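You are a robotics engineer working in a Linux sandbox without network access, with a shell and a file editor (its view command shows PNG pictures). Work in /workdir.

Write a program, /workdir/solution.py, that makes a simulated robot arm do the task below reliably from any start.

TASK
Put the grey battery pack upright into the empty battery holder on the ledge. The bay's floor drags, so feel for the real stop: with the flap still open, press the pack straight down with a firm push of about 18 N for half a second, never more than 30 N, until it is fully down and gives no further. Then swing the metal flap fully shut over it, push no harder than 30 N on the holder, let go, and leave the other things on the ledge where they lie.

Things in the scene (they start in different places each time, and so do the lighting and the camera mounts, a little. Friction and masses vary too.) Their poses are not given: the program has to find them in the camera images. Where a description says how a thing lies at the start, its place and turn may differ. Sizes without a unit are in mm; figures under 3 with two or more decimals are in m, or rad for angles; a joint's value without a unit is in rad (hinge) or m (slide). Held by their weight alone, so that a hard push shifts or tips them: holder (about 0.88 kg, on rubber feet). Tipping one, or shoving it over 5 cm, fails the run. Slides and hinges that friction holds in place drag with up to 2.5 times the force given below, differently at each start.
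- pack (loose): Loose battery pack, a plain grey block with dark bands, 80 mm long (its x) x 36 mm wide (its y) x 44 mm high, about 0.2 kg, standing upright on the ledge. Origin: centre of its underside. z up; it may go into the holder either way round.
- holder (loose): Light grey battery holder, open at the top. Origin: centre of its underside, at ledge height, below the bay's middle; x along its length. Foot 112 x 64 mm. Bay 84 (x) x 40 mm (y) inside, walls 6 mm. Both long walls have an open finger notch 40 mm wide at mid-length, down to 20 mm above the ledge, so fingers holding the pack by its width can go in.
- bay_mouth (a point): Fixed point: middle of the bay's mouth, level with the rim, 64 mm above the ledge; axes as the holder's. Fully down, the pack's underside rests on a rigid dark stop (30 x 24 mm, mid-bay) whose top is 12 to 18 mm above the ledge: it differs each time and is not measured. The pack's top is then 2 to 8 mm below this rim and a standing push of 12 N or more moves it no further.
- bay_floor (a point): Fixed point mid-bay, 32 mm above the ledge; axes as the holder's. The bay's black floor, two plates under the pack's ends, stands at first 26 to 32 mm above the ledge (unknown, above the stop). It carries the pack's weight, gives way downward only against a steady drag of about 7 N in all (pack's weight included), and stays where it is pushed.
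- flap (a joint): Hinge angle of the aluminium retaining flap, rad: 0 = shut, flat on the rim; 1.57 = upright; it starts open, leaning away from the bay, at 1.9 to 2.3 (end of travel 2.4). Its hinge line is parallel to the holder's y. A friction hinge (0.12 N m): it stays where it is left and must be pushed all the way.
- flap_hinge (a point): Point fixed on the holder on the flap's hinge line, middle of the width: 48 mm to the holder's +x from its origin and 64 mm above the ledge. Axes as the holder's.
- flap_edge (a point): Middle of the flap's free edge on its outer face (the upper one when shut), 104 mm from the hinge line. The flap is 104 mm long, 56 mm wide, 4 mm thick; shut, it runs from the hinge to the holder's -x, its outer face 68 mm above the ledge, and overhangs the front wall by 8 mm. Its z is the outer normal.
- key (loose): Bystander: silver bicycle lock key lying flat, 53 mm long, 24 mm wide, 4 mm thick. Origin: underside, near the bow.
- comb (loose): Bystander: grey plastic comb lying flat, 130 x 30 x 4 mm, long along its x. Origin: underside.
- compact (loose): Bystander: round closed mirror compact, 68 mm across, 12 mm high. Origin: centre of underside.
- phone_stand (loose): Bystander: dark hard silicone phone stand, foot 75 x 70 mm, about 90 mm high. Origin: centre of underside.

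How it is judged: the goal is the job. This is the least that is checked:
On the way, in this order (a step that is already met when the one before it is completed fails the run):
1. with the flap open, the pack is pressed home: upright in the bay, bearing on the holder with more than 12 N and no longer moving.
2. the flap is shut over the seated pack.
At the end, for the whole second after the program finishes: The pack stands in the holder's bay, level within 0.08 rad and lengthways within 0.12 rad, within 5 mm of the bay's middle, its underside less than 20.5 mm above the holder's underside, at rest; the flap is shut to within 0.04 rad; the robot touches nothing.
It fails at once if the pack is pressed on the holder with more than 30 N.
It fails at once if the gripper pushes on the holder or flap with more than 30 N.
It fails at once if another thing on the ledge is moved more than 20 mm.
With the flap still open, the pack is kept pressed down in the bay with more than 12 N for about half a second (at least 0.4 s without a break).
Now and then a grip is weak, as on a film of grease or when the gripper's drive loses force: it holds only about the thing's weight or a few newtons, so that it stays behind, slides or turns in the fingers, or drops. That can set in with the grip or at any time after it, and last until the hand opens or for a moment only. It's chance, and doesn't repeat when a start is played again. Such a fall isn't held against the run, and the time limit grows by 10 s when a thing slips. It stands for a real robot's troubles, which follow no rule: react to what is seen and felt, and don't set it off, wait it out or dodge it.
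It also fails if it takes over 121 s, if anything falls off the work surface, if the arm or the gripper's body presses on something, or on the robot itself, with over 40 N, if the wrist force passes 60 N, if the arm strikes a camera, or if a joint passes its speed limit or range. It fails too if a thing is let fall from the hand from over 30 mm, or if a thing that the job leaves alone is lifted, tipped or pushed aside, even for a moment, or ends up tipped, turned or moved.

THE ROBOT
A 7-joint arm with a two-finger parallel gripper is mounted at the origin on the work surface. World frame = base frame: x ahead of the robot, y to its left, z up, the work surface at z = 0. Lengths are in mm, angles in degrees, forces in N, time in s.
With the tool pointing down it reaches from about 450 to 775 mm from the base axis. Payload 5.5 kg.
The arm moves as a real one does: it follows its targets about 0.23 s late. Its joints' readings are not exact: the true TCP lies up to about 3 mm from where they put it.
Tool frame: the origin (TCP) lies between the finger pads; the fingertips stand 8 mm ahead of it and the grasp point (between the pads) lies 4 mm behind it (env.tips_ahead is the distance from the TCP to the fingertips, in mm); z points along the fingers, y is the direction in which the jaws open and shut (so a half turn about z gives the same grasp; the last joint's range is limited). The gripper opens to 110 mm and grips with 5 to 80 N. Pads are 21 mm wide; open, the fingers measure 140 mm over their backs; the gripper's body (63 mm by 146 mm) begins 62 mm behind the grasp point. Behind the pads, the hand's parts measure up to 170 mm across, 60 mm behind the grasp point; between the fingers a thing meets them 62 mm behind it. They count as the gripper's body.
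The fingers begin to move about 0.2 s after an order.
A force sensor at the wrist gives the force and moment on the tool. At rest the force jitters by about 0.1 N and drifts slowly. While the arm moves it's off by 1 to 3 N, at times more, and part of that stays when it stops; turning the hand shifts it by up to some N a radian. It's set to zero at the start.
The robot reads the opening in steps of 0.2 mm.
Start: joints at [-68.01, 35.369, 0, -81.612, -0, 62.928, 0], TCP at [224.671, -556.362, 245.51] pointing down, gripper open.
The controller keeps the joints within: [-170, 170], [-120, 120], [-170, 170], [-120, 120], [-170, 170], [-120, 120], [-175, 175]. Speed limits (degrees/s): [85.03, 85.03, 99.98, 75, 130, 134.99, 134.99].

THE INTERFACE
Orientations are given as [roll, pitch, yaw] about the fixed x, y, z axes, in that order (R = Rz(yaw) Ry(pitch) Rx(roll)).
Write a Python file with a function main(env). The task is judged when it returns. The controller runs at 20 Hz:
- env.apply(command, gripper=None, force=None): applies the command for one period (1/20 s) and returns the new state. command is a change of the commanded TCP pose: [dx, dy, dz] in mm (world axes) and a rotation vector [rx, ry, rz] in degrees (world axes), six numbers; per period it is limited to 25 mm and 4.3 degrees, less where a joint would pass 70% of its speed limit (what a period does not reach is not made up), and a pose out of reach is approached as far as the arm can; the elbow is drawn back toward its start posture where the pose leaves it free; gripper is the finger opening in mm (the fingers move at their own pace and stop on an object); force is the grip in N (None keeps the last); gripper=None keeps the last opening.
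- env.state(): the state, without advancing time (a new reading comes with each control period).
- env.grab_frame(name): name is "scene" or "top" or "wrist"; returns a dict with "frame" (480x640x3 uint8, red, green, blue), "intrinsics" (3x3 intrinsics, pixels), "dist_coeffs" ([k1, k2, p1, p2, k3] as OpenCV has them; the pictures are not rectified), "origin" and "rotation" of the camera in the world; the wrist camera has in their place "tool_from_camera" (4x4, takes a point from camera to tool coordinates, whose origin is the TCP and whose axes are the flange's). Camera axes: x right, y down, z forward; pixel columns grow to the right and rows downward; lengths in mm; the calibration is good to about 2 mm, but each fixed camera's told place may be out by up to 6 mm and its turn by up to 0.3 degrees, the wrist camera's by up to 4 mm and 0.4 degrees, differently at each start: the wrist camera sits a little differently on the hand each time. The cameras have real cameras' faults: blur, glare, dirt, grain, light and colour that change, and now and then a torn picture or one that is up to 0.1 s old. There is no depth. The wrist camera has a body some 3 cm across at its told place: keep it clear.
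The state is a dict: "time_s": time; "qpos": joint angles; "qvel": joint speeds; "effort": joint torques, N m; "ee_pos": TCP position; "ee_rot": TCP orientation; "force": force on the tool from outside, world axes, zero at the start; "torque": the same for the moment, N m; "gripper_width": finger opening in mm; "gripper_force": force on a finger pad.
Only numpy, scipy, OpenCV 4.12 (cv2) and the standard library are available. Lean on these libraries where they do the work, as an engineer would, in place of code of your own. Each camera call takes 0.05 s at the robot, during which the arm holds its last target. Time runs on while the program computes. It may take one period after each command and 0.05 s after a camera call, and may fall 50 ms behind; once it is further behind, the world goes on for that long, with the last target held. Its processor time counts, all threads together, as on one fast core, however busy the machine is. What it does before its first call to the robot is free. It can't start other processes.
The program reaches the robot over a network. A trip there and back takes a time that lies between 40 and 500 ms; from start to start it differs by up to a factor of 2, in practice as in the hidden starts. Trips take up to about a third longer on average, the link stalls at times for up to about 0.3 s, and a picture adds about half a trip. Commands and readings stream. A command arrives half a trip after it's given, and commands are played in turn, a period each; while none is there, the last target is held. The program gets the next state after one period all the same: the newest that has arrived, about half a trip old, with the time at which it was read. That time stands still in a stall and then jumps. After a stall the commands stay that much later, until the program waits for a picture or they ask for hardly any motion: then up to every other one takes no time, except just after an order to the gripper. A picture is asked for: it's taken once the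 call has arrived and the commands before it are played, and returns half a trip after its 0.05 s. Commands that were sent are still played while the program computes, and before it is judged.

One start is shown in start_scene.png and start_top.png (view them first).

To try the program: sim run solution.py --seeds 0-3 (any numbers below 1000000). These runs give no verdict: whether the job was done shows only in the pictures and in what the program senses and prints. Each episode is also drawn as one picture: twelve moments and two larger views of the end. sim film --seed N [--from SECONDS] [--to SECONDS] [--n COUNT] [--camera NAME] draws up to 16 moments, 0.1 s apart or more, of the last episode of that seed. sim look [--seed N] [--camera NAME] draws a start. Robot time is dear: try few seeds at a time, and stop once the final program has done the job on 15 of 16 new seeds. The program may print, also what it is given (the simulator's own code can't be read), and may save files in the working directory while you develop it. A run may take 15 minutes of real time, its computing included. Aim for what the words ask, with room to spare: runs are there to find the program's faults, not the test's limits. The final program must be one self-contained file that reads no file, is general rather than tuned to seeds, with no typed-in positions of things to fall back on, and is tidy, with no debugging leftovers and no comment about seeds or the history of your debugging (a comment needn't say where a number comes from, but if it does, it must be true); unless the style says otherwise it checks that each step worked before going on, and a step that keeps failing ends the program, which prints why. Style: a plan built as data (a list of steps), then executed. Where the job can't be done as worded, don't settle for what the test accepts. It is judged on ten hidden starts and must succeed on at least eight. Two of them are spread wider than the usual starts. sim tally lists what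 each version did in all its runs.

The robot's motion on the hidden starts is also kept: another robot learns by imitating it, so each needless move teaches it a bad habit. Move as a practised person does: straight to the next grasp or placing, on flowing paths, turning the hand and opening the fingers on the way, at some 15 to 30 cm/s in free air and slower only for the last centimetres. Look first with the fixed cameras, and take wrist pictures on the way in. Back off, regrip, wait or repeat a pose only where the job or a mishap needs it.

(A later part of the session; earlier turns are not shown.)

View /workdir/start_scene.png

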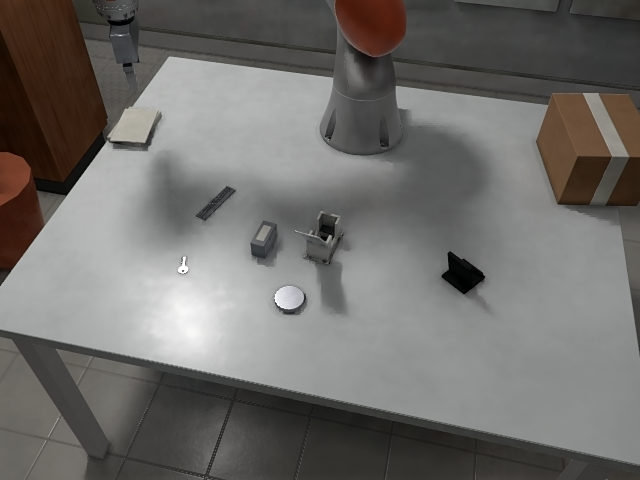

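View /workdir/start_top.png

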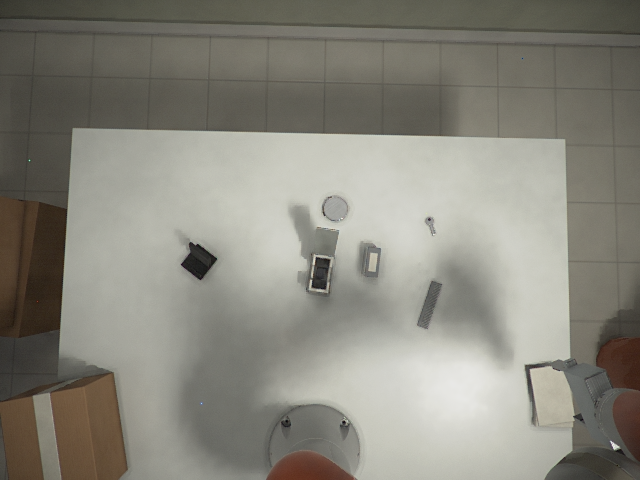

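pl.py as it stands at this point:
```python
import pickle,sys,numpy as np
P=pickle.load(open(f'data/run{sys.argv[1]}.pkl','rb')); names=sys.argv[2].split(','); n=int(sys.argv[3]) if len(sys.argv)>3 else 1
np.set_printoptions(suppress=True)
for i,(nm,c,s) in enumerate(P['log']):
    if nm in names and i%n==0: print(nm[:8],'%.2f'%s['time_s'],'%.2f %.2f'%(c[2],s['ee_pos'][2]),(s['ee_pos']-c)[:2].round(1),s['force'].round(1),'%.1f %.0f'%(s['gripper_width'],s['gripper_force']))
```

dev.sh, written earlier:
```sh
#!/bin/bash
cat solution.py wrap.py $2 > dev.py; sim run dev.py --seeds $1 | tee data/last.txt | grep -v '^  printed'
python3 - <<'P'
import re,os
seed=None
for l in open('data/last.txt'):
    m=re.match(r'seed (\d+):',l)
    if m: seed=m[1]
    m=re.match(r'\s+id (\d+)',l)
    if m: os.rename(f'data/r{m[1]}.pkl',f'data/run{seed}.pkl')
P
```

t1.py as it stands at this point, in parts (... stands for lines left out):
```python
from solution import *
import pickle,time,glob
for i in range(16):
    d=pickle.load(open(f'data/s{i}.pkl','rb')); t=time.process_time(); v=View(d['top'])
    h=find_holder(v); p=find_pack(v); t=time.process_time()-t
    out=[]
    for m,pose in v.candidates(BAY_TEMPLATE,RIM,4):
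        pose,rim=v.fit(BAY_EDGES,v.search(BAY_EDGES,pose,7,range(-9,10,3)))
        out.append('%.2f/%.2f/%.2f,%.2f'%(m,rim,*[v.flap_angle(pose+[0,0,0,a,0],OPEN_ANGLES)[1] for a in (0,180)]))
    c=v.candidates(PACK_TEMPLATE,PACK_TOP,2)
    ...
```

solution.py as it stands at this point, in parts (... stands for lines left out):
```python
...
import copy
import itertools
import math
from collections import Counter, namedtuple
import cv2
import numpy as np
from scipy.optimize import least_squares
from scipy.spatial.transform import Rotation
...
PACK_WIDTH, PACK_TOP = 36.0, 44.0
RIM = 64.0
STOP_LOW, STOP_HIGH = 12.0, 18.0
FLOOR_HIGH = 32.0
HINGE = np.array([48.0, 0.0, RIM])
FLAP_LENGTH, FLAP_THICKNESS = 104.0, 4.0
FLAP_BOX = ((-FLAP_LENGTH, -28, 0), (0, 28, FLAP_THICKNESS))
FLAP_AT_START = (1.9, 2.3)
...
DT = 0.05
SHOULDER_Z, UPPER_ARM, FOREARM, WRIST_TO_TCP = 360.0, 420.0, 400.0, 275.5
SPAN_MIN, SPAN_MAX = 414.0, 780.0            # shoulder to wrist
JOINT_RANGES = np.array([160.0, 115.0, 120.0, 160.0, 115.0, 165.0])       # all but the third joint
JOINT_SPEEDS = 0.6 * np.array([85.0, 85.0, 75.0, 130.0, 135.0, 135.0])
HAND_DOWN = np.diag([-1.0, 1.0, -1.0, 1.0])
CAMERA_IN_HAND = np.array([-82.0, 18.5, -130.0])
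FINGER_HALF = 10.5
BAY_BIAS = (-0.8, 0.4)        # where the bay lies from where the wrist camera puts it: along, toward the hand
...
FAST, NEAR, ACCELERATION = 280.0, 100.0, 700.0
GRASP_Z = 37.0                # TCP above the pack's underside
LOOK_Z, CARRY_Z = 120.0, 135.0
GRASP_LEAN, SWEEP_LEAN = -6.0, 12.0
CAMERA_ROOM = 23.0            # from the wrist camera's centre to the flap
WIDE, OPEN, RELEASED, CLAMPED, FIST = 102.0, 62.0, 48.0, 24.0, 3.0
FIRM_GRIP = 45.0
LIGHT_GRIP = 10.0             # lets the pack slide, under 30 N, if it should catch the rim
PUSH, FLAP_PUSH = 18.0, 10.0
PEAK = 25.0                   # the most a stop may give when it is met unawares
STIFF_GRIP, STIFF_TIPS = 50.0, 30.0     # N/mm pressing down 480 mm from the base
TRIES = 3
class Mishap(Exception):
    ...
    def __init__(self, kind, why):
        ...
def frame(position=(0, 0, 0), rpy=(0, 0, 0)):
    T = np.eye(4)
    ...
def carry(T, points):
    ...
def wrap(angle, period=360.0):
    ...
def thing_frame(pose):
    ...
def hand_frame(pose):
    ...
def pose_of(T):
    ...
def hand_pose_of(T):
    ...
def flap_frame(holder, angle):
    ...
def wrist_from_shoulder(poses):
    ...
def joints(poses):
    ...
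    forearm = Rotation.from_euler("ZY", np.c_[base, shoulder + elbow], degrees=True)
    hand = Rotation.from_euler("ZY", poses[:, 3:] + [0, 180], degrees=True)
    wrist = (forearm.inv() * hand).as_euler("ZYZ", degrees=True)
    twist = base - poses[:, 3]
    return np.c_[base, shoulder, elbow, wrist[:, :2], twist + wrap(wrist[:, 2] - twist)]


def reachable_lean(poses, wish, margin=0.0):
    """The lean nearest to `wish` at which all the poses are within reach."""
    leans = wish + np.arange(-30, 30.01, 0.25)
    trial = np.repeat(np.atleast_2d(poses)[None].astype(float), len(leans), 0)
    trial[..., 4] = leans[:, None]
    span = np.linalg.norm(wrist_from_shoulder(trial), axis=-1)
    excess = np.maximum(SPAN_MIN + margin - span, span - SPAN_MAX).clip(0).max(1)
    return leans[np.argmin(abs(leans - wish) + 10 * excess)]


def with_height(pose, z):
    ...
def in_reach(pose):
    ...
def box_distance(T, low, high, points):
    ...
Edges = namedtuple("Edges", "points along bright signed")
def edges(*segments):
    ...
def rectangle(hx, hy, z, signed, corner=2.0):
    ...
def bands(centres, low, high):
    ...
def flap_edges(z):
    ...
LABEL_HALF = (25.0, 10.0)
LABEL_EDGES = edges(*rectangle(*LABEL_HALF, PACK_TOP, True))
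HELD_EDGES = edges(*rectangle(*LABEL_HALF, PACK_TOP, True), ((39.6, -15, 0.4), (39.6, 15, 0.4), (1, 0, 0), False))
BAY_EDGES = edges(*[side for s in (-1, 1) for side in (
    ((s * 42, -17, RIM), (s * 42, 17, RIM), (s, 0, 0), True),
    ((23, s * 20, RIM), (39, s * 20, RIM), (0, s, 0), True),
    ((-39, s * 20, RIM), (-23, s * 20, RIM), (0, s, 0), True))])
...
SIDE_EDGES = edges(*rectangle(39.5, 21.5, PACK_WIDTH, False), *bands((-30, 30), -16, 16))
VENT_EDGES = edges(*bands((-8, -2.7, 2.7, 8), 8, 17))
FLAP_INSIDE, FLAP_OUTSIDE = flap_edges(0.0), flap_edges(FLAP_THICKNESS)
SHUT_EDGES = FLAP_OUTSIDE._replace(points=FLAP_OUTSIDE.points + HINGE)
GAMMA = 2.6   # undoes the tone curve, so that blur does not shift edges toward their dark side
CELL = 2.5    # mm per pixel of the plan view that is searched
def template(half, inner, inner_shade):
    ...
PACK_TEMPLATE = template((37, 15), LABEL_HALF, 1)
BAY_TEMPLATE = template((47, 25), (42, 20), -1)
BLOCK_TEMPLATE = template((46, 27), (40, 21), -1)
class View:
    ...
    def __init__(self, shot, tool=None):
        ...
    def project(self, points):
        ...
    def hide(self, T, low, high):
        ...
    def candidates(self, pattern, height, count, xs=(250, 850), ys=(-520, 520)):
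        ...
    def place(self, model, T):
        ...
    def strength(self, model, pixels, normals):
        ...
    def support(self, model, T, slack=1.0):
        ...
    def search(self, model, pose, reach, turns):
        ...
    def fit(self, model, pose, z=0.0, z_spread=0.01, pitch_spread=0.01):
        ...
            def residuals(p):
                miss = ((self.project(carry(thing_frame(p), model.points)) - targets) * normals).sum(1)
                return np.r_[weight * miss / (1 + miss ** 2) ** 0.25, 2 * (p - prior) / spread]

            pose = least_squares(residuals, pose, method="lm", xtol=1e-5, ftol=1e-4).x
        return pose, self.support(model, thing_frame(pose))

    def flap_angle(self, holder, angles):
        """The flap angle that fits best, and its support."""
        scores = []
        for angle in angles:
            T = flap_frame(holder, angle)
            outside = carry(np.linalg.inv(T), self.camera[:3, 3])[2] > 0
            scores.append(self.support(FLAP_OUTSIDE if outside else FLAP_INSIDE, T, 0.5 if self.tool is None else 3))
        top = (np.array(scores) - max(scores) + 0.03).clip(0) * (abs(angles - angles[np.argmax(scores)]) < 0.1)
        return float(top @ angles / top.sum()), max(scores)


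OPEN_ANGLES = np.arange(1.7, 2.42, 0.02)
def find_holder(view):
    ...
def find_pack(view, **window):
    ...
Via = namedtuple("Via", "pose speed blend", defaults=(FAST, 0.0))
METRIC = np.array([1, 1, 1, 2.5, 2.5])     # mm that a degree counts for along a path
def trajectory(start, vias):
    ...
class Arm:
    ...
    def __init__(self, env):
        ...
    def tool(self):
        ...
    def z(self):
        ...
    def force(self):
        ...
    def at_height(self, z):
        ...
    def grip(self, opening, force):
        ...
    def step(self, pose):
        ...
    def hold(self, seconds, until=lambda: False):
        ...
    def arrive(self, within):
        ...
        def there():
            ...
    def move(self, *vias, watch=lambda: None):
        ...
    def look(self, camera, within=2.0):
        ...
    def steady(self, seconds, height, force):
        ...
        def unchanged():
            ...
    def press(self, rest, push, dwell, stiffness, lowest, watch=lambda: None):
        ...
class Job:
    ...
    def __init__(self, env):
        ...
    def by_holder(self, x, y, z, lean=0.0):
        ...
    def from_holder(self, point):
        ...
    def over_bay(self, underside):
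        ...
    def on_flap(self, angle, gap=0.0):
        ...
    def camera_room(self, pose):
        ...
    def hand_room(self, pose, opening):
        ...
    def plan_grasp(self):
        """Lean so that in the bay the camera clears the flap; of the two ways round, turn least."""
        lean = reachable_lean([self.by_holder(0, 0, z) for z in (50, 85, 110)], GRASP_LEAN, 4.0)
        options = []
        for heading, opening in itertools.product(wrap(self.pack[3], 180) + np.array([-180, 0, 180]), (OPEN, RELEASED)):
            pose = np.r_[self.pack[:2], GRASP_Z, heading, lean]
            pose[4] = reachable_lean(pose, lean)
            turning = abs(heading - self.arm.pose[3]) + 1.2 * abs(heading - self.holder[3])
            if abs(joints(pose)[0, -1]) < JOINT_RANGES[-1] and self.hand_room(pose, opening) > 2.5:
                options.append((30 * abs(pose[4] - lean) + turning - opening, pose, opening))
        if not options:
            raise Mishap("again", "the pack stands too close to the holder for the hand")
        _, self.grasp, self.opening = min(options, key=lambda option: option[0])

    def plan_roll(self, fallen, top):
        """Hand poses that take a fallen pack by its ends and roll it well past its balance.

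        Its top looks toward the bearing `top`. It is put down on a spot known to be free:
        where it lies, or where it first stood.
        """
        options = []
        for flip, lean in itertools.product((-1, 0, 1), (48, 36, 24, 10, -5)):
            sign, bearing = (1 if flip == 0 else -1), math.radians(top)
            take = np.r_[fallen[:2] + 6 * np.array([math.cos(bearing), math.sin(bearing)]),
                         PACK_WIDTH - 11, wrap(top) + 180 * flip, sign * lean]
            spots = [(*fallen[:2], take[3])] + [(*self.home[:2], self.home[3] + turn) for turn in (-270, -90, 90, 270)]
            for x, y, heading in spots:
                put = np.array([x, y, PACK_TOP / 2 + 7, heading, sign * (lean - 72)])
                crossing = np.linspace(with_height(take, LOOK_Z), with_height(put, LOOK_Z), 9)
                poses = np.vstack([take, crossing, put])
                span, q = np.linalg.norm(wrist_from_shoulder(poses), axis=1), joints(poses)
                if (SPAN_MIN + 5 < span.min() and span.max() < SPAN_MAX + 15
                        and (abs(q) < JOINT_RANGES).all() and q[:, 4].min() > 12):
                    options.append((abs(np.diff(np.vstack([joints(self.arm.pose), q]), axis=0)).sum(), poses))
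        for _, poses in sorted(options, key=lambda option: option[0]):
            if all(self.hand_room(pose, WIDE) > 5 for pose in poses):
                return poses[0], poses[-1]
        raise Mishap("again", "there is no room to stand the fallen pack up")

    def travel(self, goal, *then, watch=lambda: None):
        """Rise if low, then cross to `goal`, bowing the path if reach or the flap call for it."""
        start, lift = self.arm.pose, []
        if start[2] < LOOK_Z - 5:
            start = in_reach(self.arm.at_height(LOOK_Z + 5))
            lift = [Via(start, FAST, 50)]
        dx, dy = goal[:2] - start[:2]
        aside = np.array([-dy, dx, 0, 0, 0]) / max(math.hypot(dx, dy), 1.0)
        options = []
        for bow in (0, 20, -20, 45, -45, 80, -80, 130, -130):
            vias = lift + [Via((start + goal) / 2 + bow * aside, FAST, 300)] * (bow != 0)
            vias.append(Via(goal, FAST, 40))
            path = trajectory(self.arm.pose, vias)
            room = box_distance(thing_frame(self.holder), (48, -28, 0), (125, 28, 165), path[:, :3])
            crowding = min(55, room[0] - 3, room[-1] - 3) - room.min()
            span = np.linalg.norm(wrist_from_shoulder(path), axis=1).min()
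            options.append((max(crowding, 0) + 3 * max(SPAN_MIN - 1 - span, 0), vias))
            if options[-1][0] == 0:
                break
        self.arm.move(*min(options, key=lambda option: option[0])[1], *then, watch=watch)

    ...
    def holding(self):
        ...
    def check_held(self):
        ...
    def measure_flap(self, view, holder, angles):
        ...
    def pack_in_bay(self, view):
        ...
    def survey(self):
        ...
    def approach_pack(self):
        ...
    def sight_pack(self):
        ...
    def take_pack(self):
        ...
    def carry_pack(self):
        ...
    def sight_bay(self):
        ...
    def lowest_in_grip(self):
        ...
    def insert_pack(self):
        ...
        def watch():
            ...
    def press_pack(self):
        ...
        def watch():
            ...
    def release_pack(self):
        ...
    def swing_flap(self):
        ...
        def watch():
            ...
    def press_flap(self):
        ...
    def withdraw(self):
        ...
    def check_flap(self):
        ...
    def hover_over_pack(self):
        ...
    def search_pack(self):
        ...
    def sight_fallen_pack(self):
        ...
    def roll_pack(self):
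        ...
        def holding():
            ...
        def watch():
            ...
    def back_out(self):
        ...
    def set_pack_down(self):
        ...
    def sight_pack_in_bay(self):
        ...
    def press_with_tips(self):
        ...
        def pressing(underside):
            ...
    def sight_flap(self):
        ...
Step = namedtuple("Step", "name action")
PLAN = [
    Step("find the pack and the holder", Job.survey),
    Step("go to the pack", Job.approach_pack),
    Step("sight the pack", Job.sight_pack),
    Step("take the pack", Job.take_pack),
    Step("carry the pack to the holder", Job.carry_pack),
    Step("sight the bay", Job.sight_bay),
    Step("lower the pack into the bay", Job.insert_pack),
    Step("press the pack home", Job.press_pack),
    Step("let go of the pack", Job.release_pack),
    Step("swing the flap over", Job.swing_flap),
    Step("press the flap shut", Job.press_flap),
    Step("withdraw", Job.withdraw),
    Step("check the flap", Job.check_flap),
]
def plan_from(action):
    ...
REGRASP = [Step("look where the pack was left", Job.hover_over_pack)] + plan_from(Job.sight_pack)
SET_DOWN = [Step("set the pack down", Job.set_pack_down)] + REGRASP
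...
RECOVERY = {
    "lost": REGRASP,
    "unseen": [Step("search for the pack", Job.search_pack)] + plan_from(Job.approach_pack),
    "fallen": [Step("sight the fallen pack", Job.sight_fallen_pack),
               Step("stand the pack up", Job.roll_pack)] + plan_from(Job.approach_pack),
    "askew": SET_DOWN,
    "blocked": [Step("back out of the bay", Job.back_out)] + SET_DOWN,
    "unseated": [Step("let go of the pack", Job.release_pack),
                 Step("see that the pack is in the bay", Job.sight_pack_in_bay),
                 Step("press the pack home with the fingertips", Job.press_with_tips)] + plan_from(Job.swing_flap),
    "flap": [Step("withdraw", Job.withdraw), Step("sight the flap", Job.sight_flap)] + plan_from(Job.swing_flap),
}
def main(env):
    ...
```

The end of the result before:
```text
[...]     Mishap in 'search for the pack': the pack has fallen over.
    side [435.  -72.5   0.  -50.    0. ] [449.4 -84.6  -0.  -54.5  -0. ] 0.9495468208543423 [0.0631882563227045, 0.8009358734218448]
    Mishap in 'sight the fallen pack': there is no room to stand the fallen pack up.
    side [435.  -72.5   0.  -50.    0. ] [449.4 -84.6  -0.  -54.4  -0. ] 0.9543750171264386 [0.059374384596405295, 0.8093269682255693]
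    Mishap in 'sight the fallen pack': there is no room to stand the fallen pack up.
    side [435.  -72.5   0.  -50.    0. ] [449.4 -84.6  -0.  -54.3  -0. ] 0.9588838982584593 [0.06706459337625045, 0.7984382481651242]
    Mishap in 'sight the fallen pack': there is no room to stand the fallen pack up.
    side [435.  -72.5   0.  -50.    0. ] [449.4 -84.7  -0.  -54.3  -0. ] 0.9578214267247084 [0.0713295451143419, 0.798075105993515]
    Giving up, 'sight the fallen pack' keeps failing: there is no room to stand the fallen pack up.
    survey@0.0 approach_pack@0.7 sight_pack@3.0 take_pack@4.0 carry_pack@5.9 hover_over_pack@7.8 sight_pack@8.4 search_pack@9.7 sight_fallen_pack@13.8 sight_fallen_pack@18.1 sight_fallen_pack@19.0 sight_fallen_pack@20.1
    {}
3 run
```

```bash
cd /workdir; python3 - <<'E'
s=open('solution.py').read()
def R(a,b):
    global s
    assert s.count(a)==1,a
    s=s.replace(a,b)
def between(a,b,new):
    global s
    i=s.index(a); j=s.index(b,i); s=s[:i]+new+s[j:]
R('''    def flap_angle(self''','''    def clutter(self, spots, radius):
        """The strongest edge on the ledge within `radius` of each spot."""
        edginess = np.linalg.norm(cv2.GaussianBlur(self.gradient, (0, 0), 1.0), axis=2)
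        steps = np.arange(-radius, radius + 1, 3)
        disc = np.array([(x, y, 0) for x in steps for y in steps if math.hypot(x, y) <= radius])
        pixels = self.project(spots[:, None] + disc).astype(np.float32)
        return cv2.remap(edginess, pixels, None, cv2.INTER_LINEAR).max(1)

    def flap_angle(self''')
between("    def plan_roll","    def travel",'''    def plan_roll(self, fallen, top):
        """Hand poses that take a fallen pack by its ends and roll it well past its balance.

        Its top looks toward the bearing `top`. It is put down where it lies or, failing that,
        on an empty part of the ledge on the side it came from.
        """
        side = math.copysign(1, self.home[1] - self.holder[1])
        spots = np.array([(r * math.cos(a), r * math.sin(a), 0) for r in range(480, 661, 30)
                          for a in math.atan2(self.holder[1], self.holder[0]) + side * np.arange(0.35, 1.0, 0.06)])
        spots = spots[abs(spots[:, 1]) < 420]
        spots = spots[np.argsort(self.first_view.clutter(spots, 70))[:4]]
        takes = [(flip, lean) for flip in (-1, 0, 1) for lean in (48, 36, 24, 10, -5)]
        options = []
        for flip, lean in takes:
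            sign, bearing = (1 if flip == 0 else -1), math.radians(top)
            take = np.r_[fallen[:2] + 6 * np.array([math.cos(bearing), math.sin(bearing)]),
                         PACK_WIDTH - 11, wrap(top) + 180 * flip, sign * lean]
            if not within_limits(take[None]):
                continue
            puts = [(*fallen[:2], take[3])] + [(x, y, h) for x, y, _ in spots for h in range(-150, 151, 30)]
            for x, y, heading in puts:
                put = np.array([x, y, PACK_TOP / 2 + 7, heading, sign * (lean - 72)])
                poses = np.vstack([take, np.linspace(with_height(take, LOOK_Z), with_height(put, LOOK_Z), 9), put])
                if within_limits(poses):
                    options.append((abs(np.diff(joints(np.vstack([self.arm.pose, poses])), axis=0)).sum(), poses))
        for _, poses in sorted(options, key=lambda option: option[0]):
            if all(self.hand_room(pose, WIDE) > 5 for pose in poses):
                return poses[0], poses[-1]
        raise Mishap("again", "there is no room to stand the fallen pack up")

''')
R('''        takes = [(flip, lean) for flip in (-1, 0, 1) for lean in (48, 36, 24, 10, -5)]
        options = []
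        for flip, lean in takes:''','''        options = []
        for flip, lean in itertools.product((-1, 0, 1), (48, 36, 24, 10, -5)):''')
R('''def reachable_lean(''','''def within_limits(poses):
    """Whether all the poses are in reach, inside the joints' ranges and clear of a straight wrist."""
    span = np.linalg.norm(wrist_from_shoulder(poses), axis=1)
    if span.min() < SPAN_MIN + 5 or span.max() > SPAN_MAX + 15:
        return False
    angles = joints(poses)
    return (abs(angles) < JOINT_RANGES).all() and angles[:, 4].min() > 12


def reachable_lean(''')
open('solution.py','w').write(s)
E
cat > t17.py <<'E'
from solution import *
import pickle
A=[]
for i in range(16):
    d=pickle.load(open(f'data/s{i}.pkl','rb')); v=View(d['top']); h=find_holder(v); p=find_pack(v)
    spots = np.array([(r * math.cos(a), r * math.sin(a), 0) for r in range(480, 661, 30) for a in math.atan2(h[1], h[0]) - np.arange(0.35, 1.0, 0.06)]); spots = spots[abs(spots[:, 1]) < 420]
    c=v.clutter(spots,70); k=np.argsort(c)[:4]; print(c[k].round(3),end=' '); im=d['top']['frame'][...,::-1].copy()
    for u in v.project(spots[k]): cv2.circle(im,tuple(u.astype(int)),25,(0,0,255),1)
    A.append(im[160:400,160:520])
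cv2.imwrite('m.png',np.vstack([np.hstack(A[i:i+4]) for i in range(0,16,4)]))
E
python3 t17.py; sed -i "s/j.home=p;/j.home=p; j.first_view=FV;/; s/^rng=/import pickle; FV=View(pickle.load(open('data\/s3.pkl','rb'))['top'])\nrng=/" mock.py; python3 mock.py
```

View /workdir/m.png

```text
[0.004 0.004 0.004 0.004] [0.006 0.009 0.011 0.012] [0.009 0.009 0.009 0.009] [0.006 0.006 0.006 0.006] [0.005 0.005 0.006 0.007] [0.005 0.005 0.005 0.005] [0.01  0.01  0.01  0.013] [0.003 0.003 0.004 0.004] [0.014 0.014 0.014 0.015] [0.006 0.007 0.007 0.008] [0.004 0.004 0.004 0.005] [0.003 0.004 0.004 0.004] [0.004 0.004 0.004 0.004] [0.01  0.012 0.012 0.023] [0.008 0.009 0.009 0.013] [0.005 0.005 0.006 0.006]   no roll [408.5  79.5   0.  110.2   0. ] [471.1 -80.3   0.  -42.8   0. ] [402.8 263.    0.  -29.    0. ]
  no roll [390.7 -13.2   0.   41.9   0. ] [ 415.  -328.3    0.    -6.1    0. ] [364.6 271.5   0.    7.3   0. ]
  no roll [ 422.2 -166.8    0.    35.8    0. ] [ 439.9 -280.     0.    19.7    0. ] [403.7 206.4   0.  -20.5   0. ]
  no roll [512.1 -30.5   0.   82.8   0. ] [ 509.7 -111.7    0.    60.4    0. ] [503.2 145.3   0.    8.4   0. ]
[571.5 185.   21.8] 601 [ 423.9 -118.7  -12.1] 440 2.01 ['span 412.0 take_pack 786']
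  no roll [ 480.  -106.7    0.    38.1    0. ] [ 600.5 -264.5    0.   -83.     0. ] [470.6  20.7   0.  -23.5   0. ]
  no roll [ 487.7 -151.9    0.    85.6    0. ] [ 476.4 -311.8    0.    -0.8    0. ] [496.8  49.6   0.   -0.3   0. ]
1 150 [44, 6]
```

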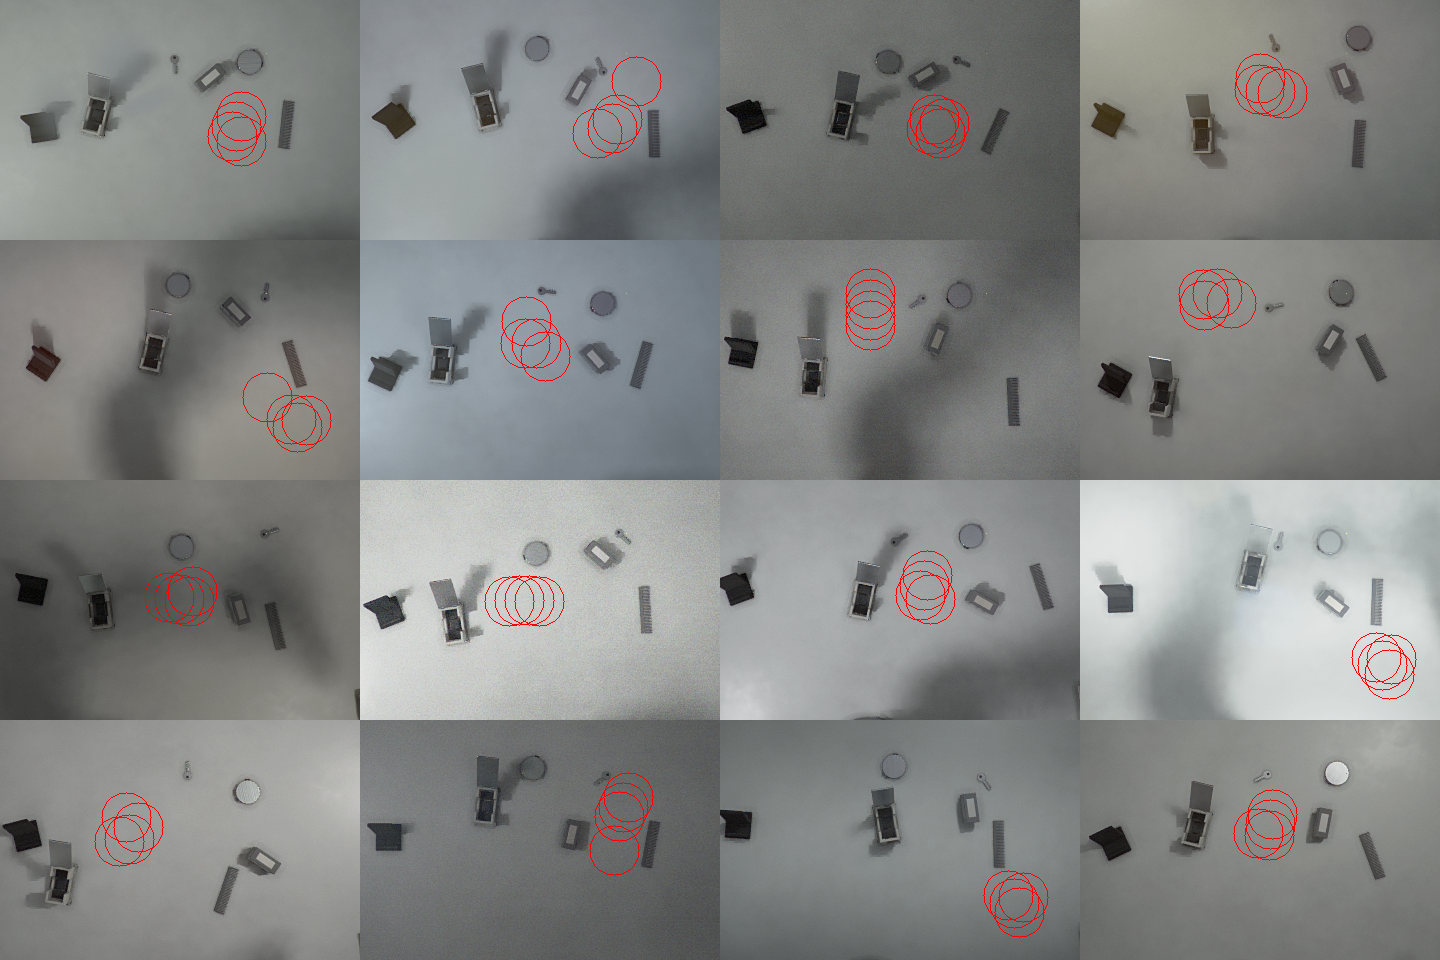

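```bash
cd /workdir; python3 - <<'E'
s=open('solution.py').read()
s=s.replace('''It is put down where it lies or, failing that,
        on an empty part of the ledge on the side it came from.''','''It is put down where it lies or on an
        empty part of the ledge, whichever takes the least motion.''')
s=s.replace("Hand poses that take a fallen pack by its ends and roll it well past its balance.","Hand poses that take a fallen pack by its ends and roll it well past its balance.")
open('solution.py','w').write(s)
E
F="grep -v -e drawn -e ^....id"; ./dev.sh 37,39 f_drop.py | $F; ./dev.sh 34 f_flap.py | $F; sed -n 335,600p solution.py
```

```text
seed 37: ran (21.27 s, 2.08 s of it while the program computed)
  peaks (forces smoothed over 0.04 s; joint_speed as a share of its limit): {'wrist_N': 4.11, 'joint_speed': 0.47}
    Mishap in 'carry the pack to the holder': the pack has left the fingers.
    Mishap in 'sight the pack': the wrist camera does not show the pack standing upright.
    Mishap in 'search for the pack': the pack has fallen over.
    side [ 395. -150.    0.  -50.    0.] [ 389.7 -124.2   -0.   -55.7   -0. ] 0.8987512686849106 [0.011992946337287615, 0.9046336405816024]
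    Mishap in 'sight the fallen pack': there is no room to stand the fallen pack up.
    side [ 395. -150.    0.  -50.    0.] [ 389.7 -124.3   -0.   -55.7   -0. ] 0.9021368472833781 [0.018004405013625067, 0.9067954316875528]
    Mishap in 'sight the fallen pack': there is no room to stand the fallen pack up.
    side [ 395. -150.    0.  -50.    0.] [ 389.7 -124.3   -0.   -55.7   -0. ] 0.9045128210639956 [0.02609604443230355, 0.9066680734398798]
    Mishap in 'sight the fallen pack': there is no room to stand the fallen pack up.
    side [ 395. -150.    0.  -50.    0.] [ 389.7 -124.2   -0.   -55.7   -0. ] 0.9004380170922743 [0.01806084605537892, 0.9066053822385605]
    Giving up, 'sight the fallen pack' keeps failing: there is no room to stand the fallen pack up.
    survey@0.0 approach_pack@0.5 sight_pack@2.3 take_pack@3.4 carry_pack@5.4 hover_over_pack@7.3 sight_pack@8.3 search_pack@9.4 sight_fallen_pack@13.0 sight_fallen_pack@16.9 sight_fallen_pack@17.9 sight_fallen_pack@18.8
    {}
seed 39: ran (83.58 s, 3.08 s of it while the program computed)
  peaks (forces smoothed over 0.04 s; joint_speed as a share of its limit): {'wrist_N': 17.79, 'joint_speed': 0.6}
    Mishap in 'carry the pack to the holder': the pack has left the fingers.
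    Mishap in 'sight the pack': the wrist camera does not show the pack standing upright.
    Mishap in 'search for the pack': the pack has fallen over.
    side [432.5 -72.5   0.  -50.    0. ] [448.5 -84.5  -0.  -55.4   0. ] 0.9424433536165605 [0.04869377584712515, 0.8156532862775252]
    Mishap in 'stand the pack up': the pack has left the fingers.
    Mishap in 'search for the pack': the pack has fallen over.
    side [432.5 -72.5   0.  -50.    0. ] [448.  -83.8  -0.  -55.1   0. ] 0.9349542289793461 [0.047059261088014726, 0.8012904174905126]
    Mishap in 'stand the pack up': the pack has left the fingers.
    Mishap in 'search for the pack': the pack has fallen over.
    side [432.5 -70.    0.  -50.    0. ] [447.4 -83.   -0.  -54.8   0. ] 0.9534522587231343 [0.06180189368951472, 0.8062225438073127]
    pack [0.05, -0.71, 0.8, -0.19, -0.04] 1.0 holder [543.9, 99.7, 0.1, -6.1, -0.0] [3.9, 1.9, 0.1, -0.5, -0.0] 0.96 flap [2.23 0.77]
    seated: underside 15.04 force [-4.9 -1.  19.1] room 57 lean -6.0
    flap -1.13 [-1.5 -1.1 12.8] lean 12.0
    shut 0.95 0.25
    Done: the pack is pressed home and the flap is shut.
    survey@0.0 approach_pack@0.6 sight_pack@2.9 take_pack@4.1 carry_pack@5.9 hover_over_pack@7.8 sight_pack@8.4 search_pack@9.8 sight_fallen_pack@13.5 roll_pack@18.2 search_pack@23.7 sight_fallen_pack@27.3 roll_pack@31.4 search_pack@37.1 sight_fallen_pack@40.6 roll_pack@44.6 approach_pack@56.1 sight_pack@57.5 take_pack@58.6 carry_pack@60.5 sight_bay@62.5 insert_pack@63.9 press_pack@65.9 release_pack@73.0 swing_flap@73.6 press_flap@77.2 withdraw@80.6 check_flap@81.3
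    {'press_pack': 17.8, 'release_pack': 17.7, 'swing_flap': 5.8, 'press_flap': 14.6, 'withdraw': 11.8}
2 run
seed 34: ran (29.91 s, 0.29 s of it while the program computed)
  peaks (forces smoothed over 0.04 s; joint_speed as a share of its limit): {'wrist_N': 21.21, 'joint_speed': 0.59}
    pack [-0.06, 2.66, 1.24, 0.1, 0.19] 1.0 holder [430.0, 147.7, 0.2, 3.7, -0.0] [-2.3, 1.5, 0.2, -0.4, -0.0] 1.0 flap [2.2 1. ]
    seated: underside 17.53 force [-3.4 -1.7 17.7] room 56 lean -6.0
    Mishap in 'swing the flap over': forced.
    flap -1.07 [ 0.2 -0.3 12.6] lean 12.0
    shut 0.99 0.2
    Done: the pack is pressed home and the flap is shut.
    survey@0.0 approach_pack@0.4 sight_pack@2.6 take_pack@3.6 carry_pack@5.7 sight_bay@7.4 insert_pack@8.6 press_pack@10.7 release_pack@16.4 swing_flap@17.0 withdraw@20.3 sight_flap@20.6 swing_flap@21.8 press_flap@23.1 withdraw@27.0 check_flap@27.6
    {'carry_pack': 5.0, 'insert_pack': 6.2, 'press_pack': 21.2, 'release_pack': 16.0, 'swing_flap': 5.3, 'withdraw': 11.6, 'press_flap': 13.7}
1 run
        disc = np.array([(x, y, 0) for x in steps for y in steps if math.hypot(x, y) <= radius])
        pixels = self.project(spots[:, None] + disc).astype(np.float32)
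        return cv2.remap(edginess, pixels, None, cv2.INTER_LINEAR).max(1)

    def flap_angle(self, holder, angles):
        """The flap angle that fits best, and its support."""
        scores = []
        for angle in angles:
            T = flap_frame(holder, angle)
            outside = carry(np.linalg.inv(T), self.camera[:3, 3])[2] > 0
            scores.append(self.support(FLAP_OUTSIDE if outside else FLAP_INSIDE, T, 0.5 if self.tool is None else 3))
        top = (np.array(scores) - max(scores) + 0.03).clip(0) * (abs(angles - angles[np.argmax(scores)]) < 0.1)
        return float(top @ angles / top.sum()), max(scores)


OPEN_ANGLES = np.arange(1.7, 2.42, 0.02)


def find_holder(view):
    """The dark bay in a light rim that has a flap at its +x end, or None."""
    best, best_score = None, 0.0
    for _, pose in view.candidates(BAY_TEMPLATE, RIM, 20):
        pose, rim = view.fit(BAY_EDGES, view.search(BAY_EDGES, pose, 7, range(-9, 10, 3)))
        for turn in (0, 180) if rim > 0.78 else ():
            turned = np.r_[pose[:3], wrap(pose[3] + turn), 0]
            flap = view.flap_angle(turned, OPEN_ANGLES[::2])[1]
            facing = math.cos(math.radians(turned[3]))      # the flap opens away from the robot
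            score = 2 * rim + flap + 0.15 * facing
            if score > best_score:
                best, best_score = turned, score
        if best_score > 2.6:
            break
    return best


def find_pack(view, **window):
    """The light label on the pack's darker top, standing on the ledge, or None."""
    found = []
    for match, pose in view.candidates(PACK_TEMPLATE, PACK_TOP, 4, **window):
        pose, seen = view.fit(LABEL_EDGES, view.search(LABEL_EDGES, pose, 5, range(-8, 9, 2)))
        if match > 0.5 and seen > 0.8:
            found.append((match + seen, pose))
    return max(found, key=lambda f: f[0])[1] if found else None


# ---------------------------------------------------------------- motion

Via = namedtuple("Via", "pose speed blend", defaults=(FAST, 0.0))
METRIC = np.array([1, 1, 1, 2.5, 2.5])     # mm that a degree counts for along a path


def trajectory(start, vias):
    """One pose per period along the vias, with rounded corners and bounded speeds."""
    corners = np.array([start] + [via.pose for via in vias], float)
    lengths = np.linalg.norm(np.diff(corners, axis=0) * METRIC, axis=1) + 1e-9
    blends = [min(via.blend, 0.5 * a, 0.5 * b) for via, a, b in zip(vias, lengths, lengths[1:])] + [0.0]
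    path, limit = [corners[0]], [0.0]
    for i, via in enumerate(vias):
        corner = corners[i + 1]
        entry = corner + (corners[i] - corner) * blends[i] / lengths[i]
        n = int(np.linalg.norm((entry - path[-1]) * METRIC) * 2)
        path += list(np.linspace(path[-1], entry, n + 1)[1:])
        limit += [via.speed] * n
        if blends[i]:
            leave = corner + (corners[i + 2] - corner) * blends[i] / lengths[i + 1]
            for u in np.linspace(0, 1, int(2 * blends[i]) + 2)[1:]:
                path.append((1 - u) ** 2 * entry + 2 * u * (1 - u) * corner + u * u * leave)
                limit.append((1 - u) * via.speed + u * vias[i + 1].speed)
    if len(path) < 4:
        return corners[-1:]
    path[-1] = corners[-1]
    path, speed = np.array(path), np.array(limit)
    steps = np.diff(path, axis=0) * METRIC
    ds = np.linalg.norm(steps, axis=1) + 1e-9
    bend = np.linalg.norm(np.diff(steps / ds[:, None], axis=0), axis=1) / ds[1:]
    rates = np.c_[abs(np.diff(joints(path), axis=0)) / JOINT_SPEEDS,
                  np.linalg.norm(np.diff(path[:, 3:], axis=0), axis=1) / 78.0]
    speed[1:] = np.minimum(speed[1:], ds / (rates.max(1) + 1e-9))
    speed[1:-1] = np.minimum(speed[1:-1], np.sqrt(1.5 * ACCELERATION / (bend + 1e-9)))
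    speed[-1] = 0
    for i in range(1, len(speed)):
        speed[i] = min(speed[i], math.sqrt(speed[i - 1] ** 2 + 2 * ACCELERATION * ds[i - 1]))
    for i in range(len(speed) - 2, -1, -1):
        speed[i] = min(speed[i], math.sqrt(speed[i + 1] ** 2 + 2 * ACCELERATION * ds[i]))
    times = np.r_[0, np.cumsum(2 * ds / (speed[1:] + speed[:-1]))]
    ticks = np.linspace(0, times[-1], math.ceil(times[-1] / DT) + 1)[1:]
    return np.stack([np.interp(ticks, times, column) for column in path.T], 1)


class Arm:
    """Streams poses to the robot and keeps the commanded pose and the newest readings."""

    def __init__(self, env):
        self.env = env
        self.state = env.state()
        self.order = {}
        self.opening = None
        self.target = self.tool
        self.pose = hand_pose_of(self.target)

    @property
    def tool(self):
        return frame(self.state["ee_pos"], self.state["ee_rot"])

    @property
    def z(self):
        return self.state["ee_pos"][2]

    @property
    def force(self):
        return np.array(self.state["force"])

    def at_height(self, z):
        return with_height(self.pose, z)

    def grip(self, opening, force):
        """Order the fingers; the order goes out with the next period."""
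        self.order, self.opening = {"gripper": opening, "force": force}, opening

    def step(self, pose):
        target = hand_frame(pose)
        turn = Rotation.from_matrix(target[:3, :3] @ self.target[:3, :3].T).as_rotvec(degrees=True)
        self.state = self.env.apply(np.r_[target[:3, 3] - self.target[:3, 3], turn], **self.order)
        self.pose, self.target, self.order = np.array(pose, float), target, {}

    def hold(self, seconds, until=lambda: False):
        for _ in range(round(seconds / DT)):
            if until():
                return True
            self.step(self.pose)
        return until()

    def arrive(self, within):
        """Wait for the readings to reach the commanded pose; if they never do, go on from theirs."""
        def there():
            miss = hand_pose_of(self.tool) - self.pose
            miss[3] = wrap(miss[3])
            return np.linalg.norm(miss * METRIC) < within

        if not self.hold(2.0, until=there):
            self.target, heading = self.tool, self.pose[3]
            self.pose = hand_pose_of(self.target)
            self.pose[3] = heading + wrap(self.pose[3] - heading)

    def move(self, *vias, watch=lambda: None):
        """Follow the vias; `watch` runs every period.

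        On a mishap a fast move brakes, and a slow descent takes back what the arm has yet to travel.
        """
        for pose in trajectory(self.pose, vias):
            velocity = pose - self.pose
            self.step(pose)
            try:
                watch()
            except Mishap:
                if np.linalg.norm(velocity) > NEAR * DT:
                    for share in (0.75, 0.5, 0.25):
                        self.step(self.pose + share * velocity)
                elif velocity[2] < 0:
                    for z in np.linspace(self.pose[2], self.z, 4)[1:]:
                        self.step(self.at_height(z))
                raise

    def look(self, camera, within=2.0):
        """A picture, taken once the arm is nearly at rest."""
        self.arrive(within)
        shot = self.env.grab_frame(camera)
        self.state = self.env.state()
        return View(shot, self.tool if camera == "wrist" else None)

    def steady(self, seconds, height, force):
        """Hold until height and vertical force have stayed within these bounds for `seconds`."""
        history = []

        def unchanged():
            history.append((self.state["time_s"], self.z, self.force[2]))
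            rows = np.array(history)
            older = np.flatnonzero(rows[:, 0] <= rows[-1, 0] - seconds)
            return len(older) > 0 and (np.ptp(rows[older[-1]:, 1:], axis=0) < (height, force)).all()

        return self.hold(2.5, until=unchanged)

    def press(self, rest, push, dwell, stiffness, lowest, watch=lambda: None):
        """Feel downward for a rigid stop and bear on it with `push` for `dwell` seconds.

        Readings come late, so the target leads the measured height only by as much as would
        give PEAK against a stop met at once. Returns False on passing `lowest`.
        """
        stiffness *= min((480 / np.linalg.norm(self.pose[:2])) ** 2, 1.4)
        self.steady(0.15, 0.1, math.inf)
        drag, sag = max(self.force[2] - rest, 0.0), self.z - self.pose[2]
        deadline = self.state["time_s"] + 45
        while self.z > lowest and self.state["time_s"] < deadline:
            watch()
            push = max(push, min(drag + 4.0, PEAK - 3.0))
            if self.force[2] - rest < min(drag + 2.5, push - 1.0):
                lead = sag + (PEAK - drag) / stiffness
                self.step(self.at_height(np.clip(self.z - lead, self.pose[2] - 3.0 * DT, self.pose[2])))
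                continue
            self.step(self.at_height(self.z - sag - (push + 1.5 - drag) / stiffness))
            load = drag + 1.0
            for _ in range(6):
                stands = self.steady(dwell, 0.15, 2.5)
                before, load = load, self.force[2] - rest
                if stands and push - 1.5 < load < max(PEAK - 3.0, push + 2.0):
                    return True
                if load < min(before + 0.7, push - 1.5):      # it gives way: that was drag, not the stop
                    drag, sag = max(load, 0.0), max(self.z - self.pose[2], 0.0)
                    break
                self.step(self.at_height(self.pose[2] - (push - load) / stiffness))
                self.hold(0.35)
        return False


# ---------------------------------------------------------------- the job

class Job:
    """The steps of the plan, and what they have learnt about the scene."""

    def __init__(self, env):
        self.arm = Arm(env)
        self.tips = env.tips_ahead
        self.park = self.arm.pose
        self.holder = self.pack = None
        self.home = None               # where the pack first stood
        self.first_view = None
        self.seen_together = False
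        self.flap = FLAP_AT_START      # least and greatest angle it may have
        self.grasp = None              # hand pose in which the pack is taken
        self.opening = OPEN
        self.roll = None               # hand poses that take and put down a fallen pack
        self.held = None               # the pack's frame in the tool's
        self.rest = 0.0                # vertical force reading when nothing is touched
        self.sweep_lean = SWEEP_LEAN

    # -- poses

    def by_holder(self, x, y, z, lean=0.0):
        """Hand pose in the holder's frame, camera on the flap's side."""
        return np.r_[carry(thing_frame(self.holder), (x, y, z)), self.holder[3], lean]

    def from_holder(self, point):
        return carry(np.linalg.inv(thing_frame(self.holder)), point)

    def over_bay(self, underside):
        """Hand pose that holds the pack upright over the bay's middle."""
        pose = hand_pose_of(thing_frame(self.holder) @ frame((0, 0, underside)) @ np.linalg.inv(self.held))
        pose[3] = self.holder[3] + wrap(pose[3] - self.holder[3])
        return pose

    def on_flap(self, angle, gap=0.0):
        """Hand pose with the fingers `gap` off the flap's outer face, near its free edge.

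        While the flap leans back further than the fingers, their side bears on its edge;
        after that their tips bear on its face. They slide toward the hinge on the way, so
        that friction presses the holder down instead of tipping it.
        """
        tilt = math.radians(self.sweep_lean)
        up, out = np.array([math.sin(tilt), 0, math.cos(tilt)]), np.array([math.cos(tilt), 0, -math.sin(tilt)])
        along = np.array([-math.cos(angle), 0, math.sin(angle)])
        normal = np.array([math.sin(angle), 0, math.cos(angle)])
        overlap = np.interp(angle, (0, 2.4), (18, 12))
        edge = HINGE + FLAP_LENGTH * along + (FLAP_THICKNESS + gap) * normal
        corner = edge - overlap * (up if angle > math.pi / 2 + tilt else along)
        corner += normal * 2 * FINGER_HALF * max(0.0, math.sin(tilt - angle))
        return self.by_holder(*(corner + FINGER_HALF * out + self.tips * up), self.sweep_lean)
```

```bash
cd /workdir; python3 pl.py 39 roll_pack | awk '$2>22.2 && $2<23.9 || $2>35.6 && $2<37.2'; python3 - <<'E'
from solution import *
import pickle
np.set_printoptions(suppress=True,precision=0)
P=pickle.load(open('data/run37.pkl','rb'))['pics']; j=P[-1][4]; print(j['holder'],j['home'])
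J=Job.__new__(Job); J.__dict__.update(j)
for lean in (48,36,24,10):
    t=np.array([394.6,-121,25,34.3,lean]); print(lean,within_limits(t[None]),joints(t),np.linalg.norm(wrist_from_shoulder(t)),J.hand_room(t,WIDE),J.hand_room(with_height(t,120),WIDE))
E
```

```text
roll_pac 22.26 25.00 27.22 [-0.1 -0. ] [-0.1 -0.2  0. ] 101.9 0
roll_pac 22.27 25.00 26.96 [-0. -0.] [ 0.2 -0.4  0.2] 101.9 0
roll_pac 22.32 25.00 26.37 [-0. -0.] [ 0.2 -0.1  0.4] 101.9 0
roll_pac 22.37 25.00 25.92 [-0. -0.] [ 0.1 -0.2  0.2] 101.9 0
roll_pac 22.43 25.00 25.50 [-0. -0.] [ 0.2 -0.4  0.1] 101.9 0
roll_pac 22.48 25.00 25.34 [-0. -0.] [ 0.3 -0.2  0.1] 101.9 0
roll_pac 22.53 25.00 25.22 [ 0. -0.] [ 0.1 -0.4  0.2] 101.9 0
roll_pac 22.60 25.00 25.11 [-0. -0.] [ 0.2 -0.3  0.2] 101.9 0
roll_pac 22.65 25.00 25.06 [-0.  -0.1] [ 0.1 -0.3  0.2] 101.9 0
roll_pac 22.71 25.00 25.03 [-0.  0.] [ 0.1 -0.1  0.2] 101.5 0
roll_pac 22.76 25.00 25.05 [ 0. -0.] [ 0.2 -0.2  0.2] 90.5 0
roll_pac 22.81 25.00 25.02 [-0. -0.] [0.7 0.4 1.4] 80.0 20
roll_pac 22.85 25.88 25.00 [-0.  0.] [-0.  -0.2  1.7] 80.0 20
roll_pac 22.90 28.48 25.02 [ 0. -0.] [-0.2 -0.2  1.6] 80.0 20
roll_pac 22.93 32.82 25.00 [-0. -0.] [-0.2 -0.2  1.7] 80.0 20
roll_pac 22.98 38.91 25.01 [ 0. -0.] [-0.2 -0.2  2. ] 80.0 20
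roll_pac 23.03 46.73 25.03 [0. 0.] [ 0.4 -0.3  0.4] 80.0 6
roll_pac 23.08 56.23 25.01 [ 0. -0.] [ 0.3 -0.3  0.5] 80.0 5
roll_pac 23.15 66.20 25.05 [-0.   0.1] [ 0.3 -0.1 -0.4] 80.0 5
roll_pac 23.20 76.16 25.33 [-0.  0.] [ 0.1 -0.3 -0.9] 80.0 5
roll_pac 23.26 86.12 26.36 [-0.2  0.2] [ 0.4 -0.2 -0.7] 80.0 5
roll_pac 23.30 95.92 27.81 [-0.7  1.5] [ 0.4 -0.4 -1.1] 80.0 5
roll_pac 23.35 104.65 30.63 [-1.7  4.3] [ 0.4  0.2 -2.1] 80.0 5
roll_pac 23.39 111.27 33.97 [-3.2  8.5] [ 0.2  0.4 -1.9] 80.0 5
roll_pac 23.43 116.08 37.34 [-5.3 14.1] [-0.4 -0.2 -1.1] 80.0 5
roll_pac 23.48 118.99 43.49 [-7.9 21.1] [ 0.2 -0.2 -0.8] 79.5 4
roll_pac 23.56 119.98 56.14 [-10.3  28.3] [-0.8 -1.  -0.1] 65.6 0
roll_pac 23.58 120.72 60.32 [-12.3  33.9] [-1.3 -0.1  0. ] 64.1 0
roll_pac 23.63 121.21 68.90 [-13.4  37.3] [-0.1  0.6  1.5] 62.7 0
roll_pac 23.70 121.46 79.75 [-13.7  38.5] [-1.3  0.5  0.7] 62.3 0
roll_pac 35.62 25.00 26.94 [-0.  -0.1] [ 0.4  0.  -0.1] 101.9 0
roll_pac 35.68 25.00 26.18 [-0.1 -0. ] [ 0.3 -0.1  0. ] 101.9 0
roll_pac 35.73 25.00 25.75 [-0.1 -0. ] [ 0.1 -0.1  0. ] 101.9 0
roll_pac 35.78 25.00 25.48 [-0.1  0. ] [ 0.1 -0.   0. ] 101.9 0
roll_pac 35.83 25.00 25.31 [-0.1 -0. ] [ 0.1 -0.1  0.1] 101.9 0
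roll_pac 35.84 25.00 25.29 [-0.  0.] [ 0.2 -0.   0.1] 101.9 0
roll_pac 35.89 25.00 25.17 [-0.1 -0. ] [ 0.1 -0.1  0.2] 101.9 0
roll_pac 35.98 25.00 25.09 [-0.1  0. ] [ 0.2 -0.1  0. ] 101.9 0
roll_pac 36.03 25.00 25.05 [-0. -0.] [ 0.2 -0.2  0.1] 101.9 0
roll_pac 36.08 25.00 25.02 [-0.  0.] [ 0.2 -0.3  0.1] 97.2 0
roll_pac 36.11 25.00 25.03 [-0. -0.] [ 0.1 -0.2  0.1] 90.5 0
roll_pac 36.15 25.00 25.02 [-0. -0.] [-0.4 -0.7  1.4] 80.0 20
roll_pac 36.20 25.89 25.03 [ 0.  -0.1] [-0.2 -0.1  1.4] 80.0 20
roll_pac 36.29 28.48 25.01 [ 0. -0.] [-0.3 -0.2  1.7] 80.0 20
roll_pac 36.35 32.84 24.99 [-0. -0.] [ 0.1 -0.2  0.5] 80.0 8
roll_pac 36.39 38.93 25.00 [ 0. -0.] [ 0.2 -0.3  0.5] 80.0 7
roll_pac 36.43 46.76 24.99 [-0. -0.] [ 0.1 -0.4  0.6] 80.0 7
roll_pac 36.48 56.27 25.00 [ 0. -0.] [ 0.1 -0.5  0.4] 80.0 7
roll_pac 36.55 66.24 24.98 [-0. -0.] [ 0.2 -0.5  0.3] 80.0 7
roll_pac 36.59 76.22 25.02 [-0.  0.] [ 0.2 -0.2 -0.6] 80.0 7
roll_pac 36.64 86.18 25.29 [-0.1  0.2] [ 0.1 -0.1 -1.2] 80.0 7
roll_pac 36.70 95.98 26.32 [-0.6  1.5] [ 0.2 -0.1 -1.5] 80.0 7
roll_pac 36.75 104.70 28.19 [-1.7  4.4] [ 0.  -0.6 -1.6] 80.0 7
roll_pac 36.80 111.31 31.23 [-3.3  8.6] [ 0.3  0.1 -1.5] 80.0 7
roll_pac 36.85 116.11 35.59 [-5.3 14.2] [ 0.3  1.  -2.3] 80.0 7
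roll_pac 36.90 119.01 41.34 [-8.  21.2] [ 1.4  0.2 -2.5] 79.7 7
roll_pac 36.95 119.98 48.29 [-10.6  28.6] [ 1.4  0.4 -1.4] 71.9 0
roll_pac 36.96 120.71 49.56 [-12.6  34.1] [ 1.5  0.1 -1.3] 70.3 0
roll_pac 37.01 121.20 57.60 [-13.7  37.8] [ 0.2 -0.3 -0.3] 65.0 0
roll_pac 37.09 121.44 72.04 [-14.1  39.1] [ 0.1 -0.8  0.3] 62.5 0
[513. 173.  -0.   6.   0.] [ 380. -253.   -0.   77.    0.]
48 True [[ -1.  62.  89. -26.  73. -17.]] 583.5431777584831 11.843934481616493 106.84393448161649
36 True [[ -3.  55.  97. -24.  60. -19.]] 540.9564985274479 12.356118895929452 107.35611889592946
24 True [[ -7.  49. 105. -22.  47. -23.]] 497.61713672659397 13.420901586563287 108.42090158656329
10 True [[-12.  43. 114. -14.  31. -34.]] 448.7317926487007 15.298232110399566 110.29823211039957
```

```bash
cd /workdir; cat > t18.py <<'E'
from solution import *
import pickle,solution,types
np.set_printoptions(suppress=True,precision=0,linewidth=200)
P=pickle.load(open('data/run37.pkl','rb'))['pics']; j=P[-1][4]
J=Job.__new__(Job); J.__dict__.update(j); J.first_view=View(P[0][2]); J.arm=types.SimpleNamespace(pose=np.array([395,-150,120,40,5.]))
wl=solution.within_limits; L=[]
def w(p):
    r=wl(p)
    if len(p)>1: L.append((r,p[0],p[-1],np.linalg.norm(wrist_from_shoulder(p),axis=1).min(),joints(p)[:,4].min(),abs(joints(p)).max(0)))
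    return r
solution.within_limits=w
try: print(J.plan_roll(np.array([389.7,-124.2,0,-55.7,0]),34.3-180))
except Mishap as m: print(m)
print(len(L),sum(l[0] for l in L))
for l in sorted(L,key=lambda l:-l[3])[:8]: print(l)
E
python3 t18.py
```

```text
there is no room to stand the fallen pack up
90 32
(np.True_, array([ 385., -128.,   25., -146.,   -5.]), array([ 390., -124.,   29., -146.,  -77.]), np.float64(421.7566414392342), np.float64(24.161161197699073), array([ 16.,  79., 118.,  32., 106., 164.]))
(np.False_, array([ 385., -128.,   25., -146.,   -5.]), array([ 508.,  -43.,   29., -150.,  -77.]), np.float64(421.7566414392342), np.float64(24.161161197699073), array([ 16.,  96., 118.,  29., 128., 160.]))
(np.True_, array([ 385., -128.,   25., -146.,   -5.]), array([ 508.,  -43.,   29., -120.,  -77.]), np.float64(421.7566414392342), np.float64(24.161161197699073), array([ 16.,  84., 118.,  45., 108., 154.]))
(np.True_, array([ 385., -128.,   25., -146.,   -5.]), array([508., -43.,  29., -90., -77.]), np.float64(421.7566414392342), np.float64(24.161161197699073), array([ 24.,  76., 118.,  63.,  88., 160.]))
(np.False_, array([ 385., -128.,   25., -146.,   -5.]), array([508., -43.,  29., -60., -77.]), np.float64(421.7566414392342), np.float64(24.161161197699073), array([ 27.,  72., 118.,  93.,  77., 177.]))
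(False, array([ 385., -128.,   25., -146.,   -5.]), array([ 510.,  -13.,   29., -150.,  -77.]), np.float64(421.7566414392342), np.float64(24.161161197699073), array([ 16.,  97., 118.,  27., 130., 161.]))
(np.True_, array([ 385., -128.,   25., -146.,   -5.]), array([ 510.,  -13.,   29., -120.,  -77.]), np.float64(421.7566414392342), np.float64(24.161161197699073), array([ 19.,  85., 118.,  43., 110., 155.]))
(np.True_, array([ 385., -128.,   25., -146.,   -5.]), array([510., -13.,  29., -90., -77.]), np.float64(421.7566414392342), np.float64(24.161161197699073), array([ 27.,  77., 118.,  61.,  90., 159.]))
```

```bash
cd /workdir; sed -i 's/heading, sign \* (lean - 72)\])/heading, sign * max(lean - 72, -68)])/' solution.py; python3 t18.py | head -2; F="grep -v -e drawn -e ^....id"; ./dev.sh 37 f_drop.py | $F
```

```text
(array([ 385., -128.,   25., -146.,   -5.]), array([ 390., -124.,   29., -146.,  -68.]))
90 35
seed 37: stopped at 121.01 s: out of time (121.01 s, 1.07 s of it while the program computed)
  peaks (forces smoothed over 0.04 s; joint_speed as a share of its limit): {'wrist_N': 30.31, 'joint_speed': 0.59}
    Mishap in 'carry the pack to the holder': the pack has left the fingers.
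    Mishap in 'sight the pack': the wrist camera does not show the pack standing upright.
    Mishap in 'search for the pack': the pack has fallen over.
    side [ 400. -150.    0.  -50.    0.] [ 394.1 -124.3   -0.   -56.5    0. ] 0.8921457069045851 [0.02448215416954211, 0.892477618496511]
    pack [-1.83, 2.06, -1.84, 0.01, 0.17] 1.0 holder [512.0, 177.7, -2.6, 5.3, -0.0] [-0.7, 4.9, -2.6, -0.5, -0.0] 1.0 flap [1.91 0.95]
    Mishap in 'press the pack home': the stop lies lower than the hand may go with the pack in its grip.
    in bay [ 2.7  2.5 17.7] [ 5.5 -0.6] 1.0
    Mishap in 'press the pack home with the fingertips': no stop was felt under the pack.
    in bay [ 3.2  2.6 13.4] [ 5.6 -1. ] 1.0
1 run
```

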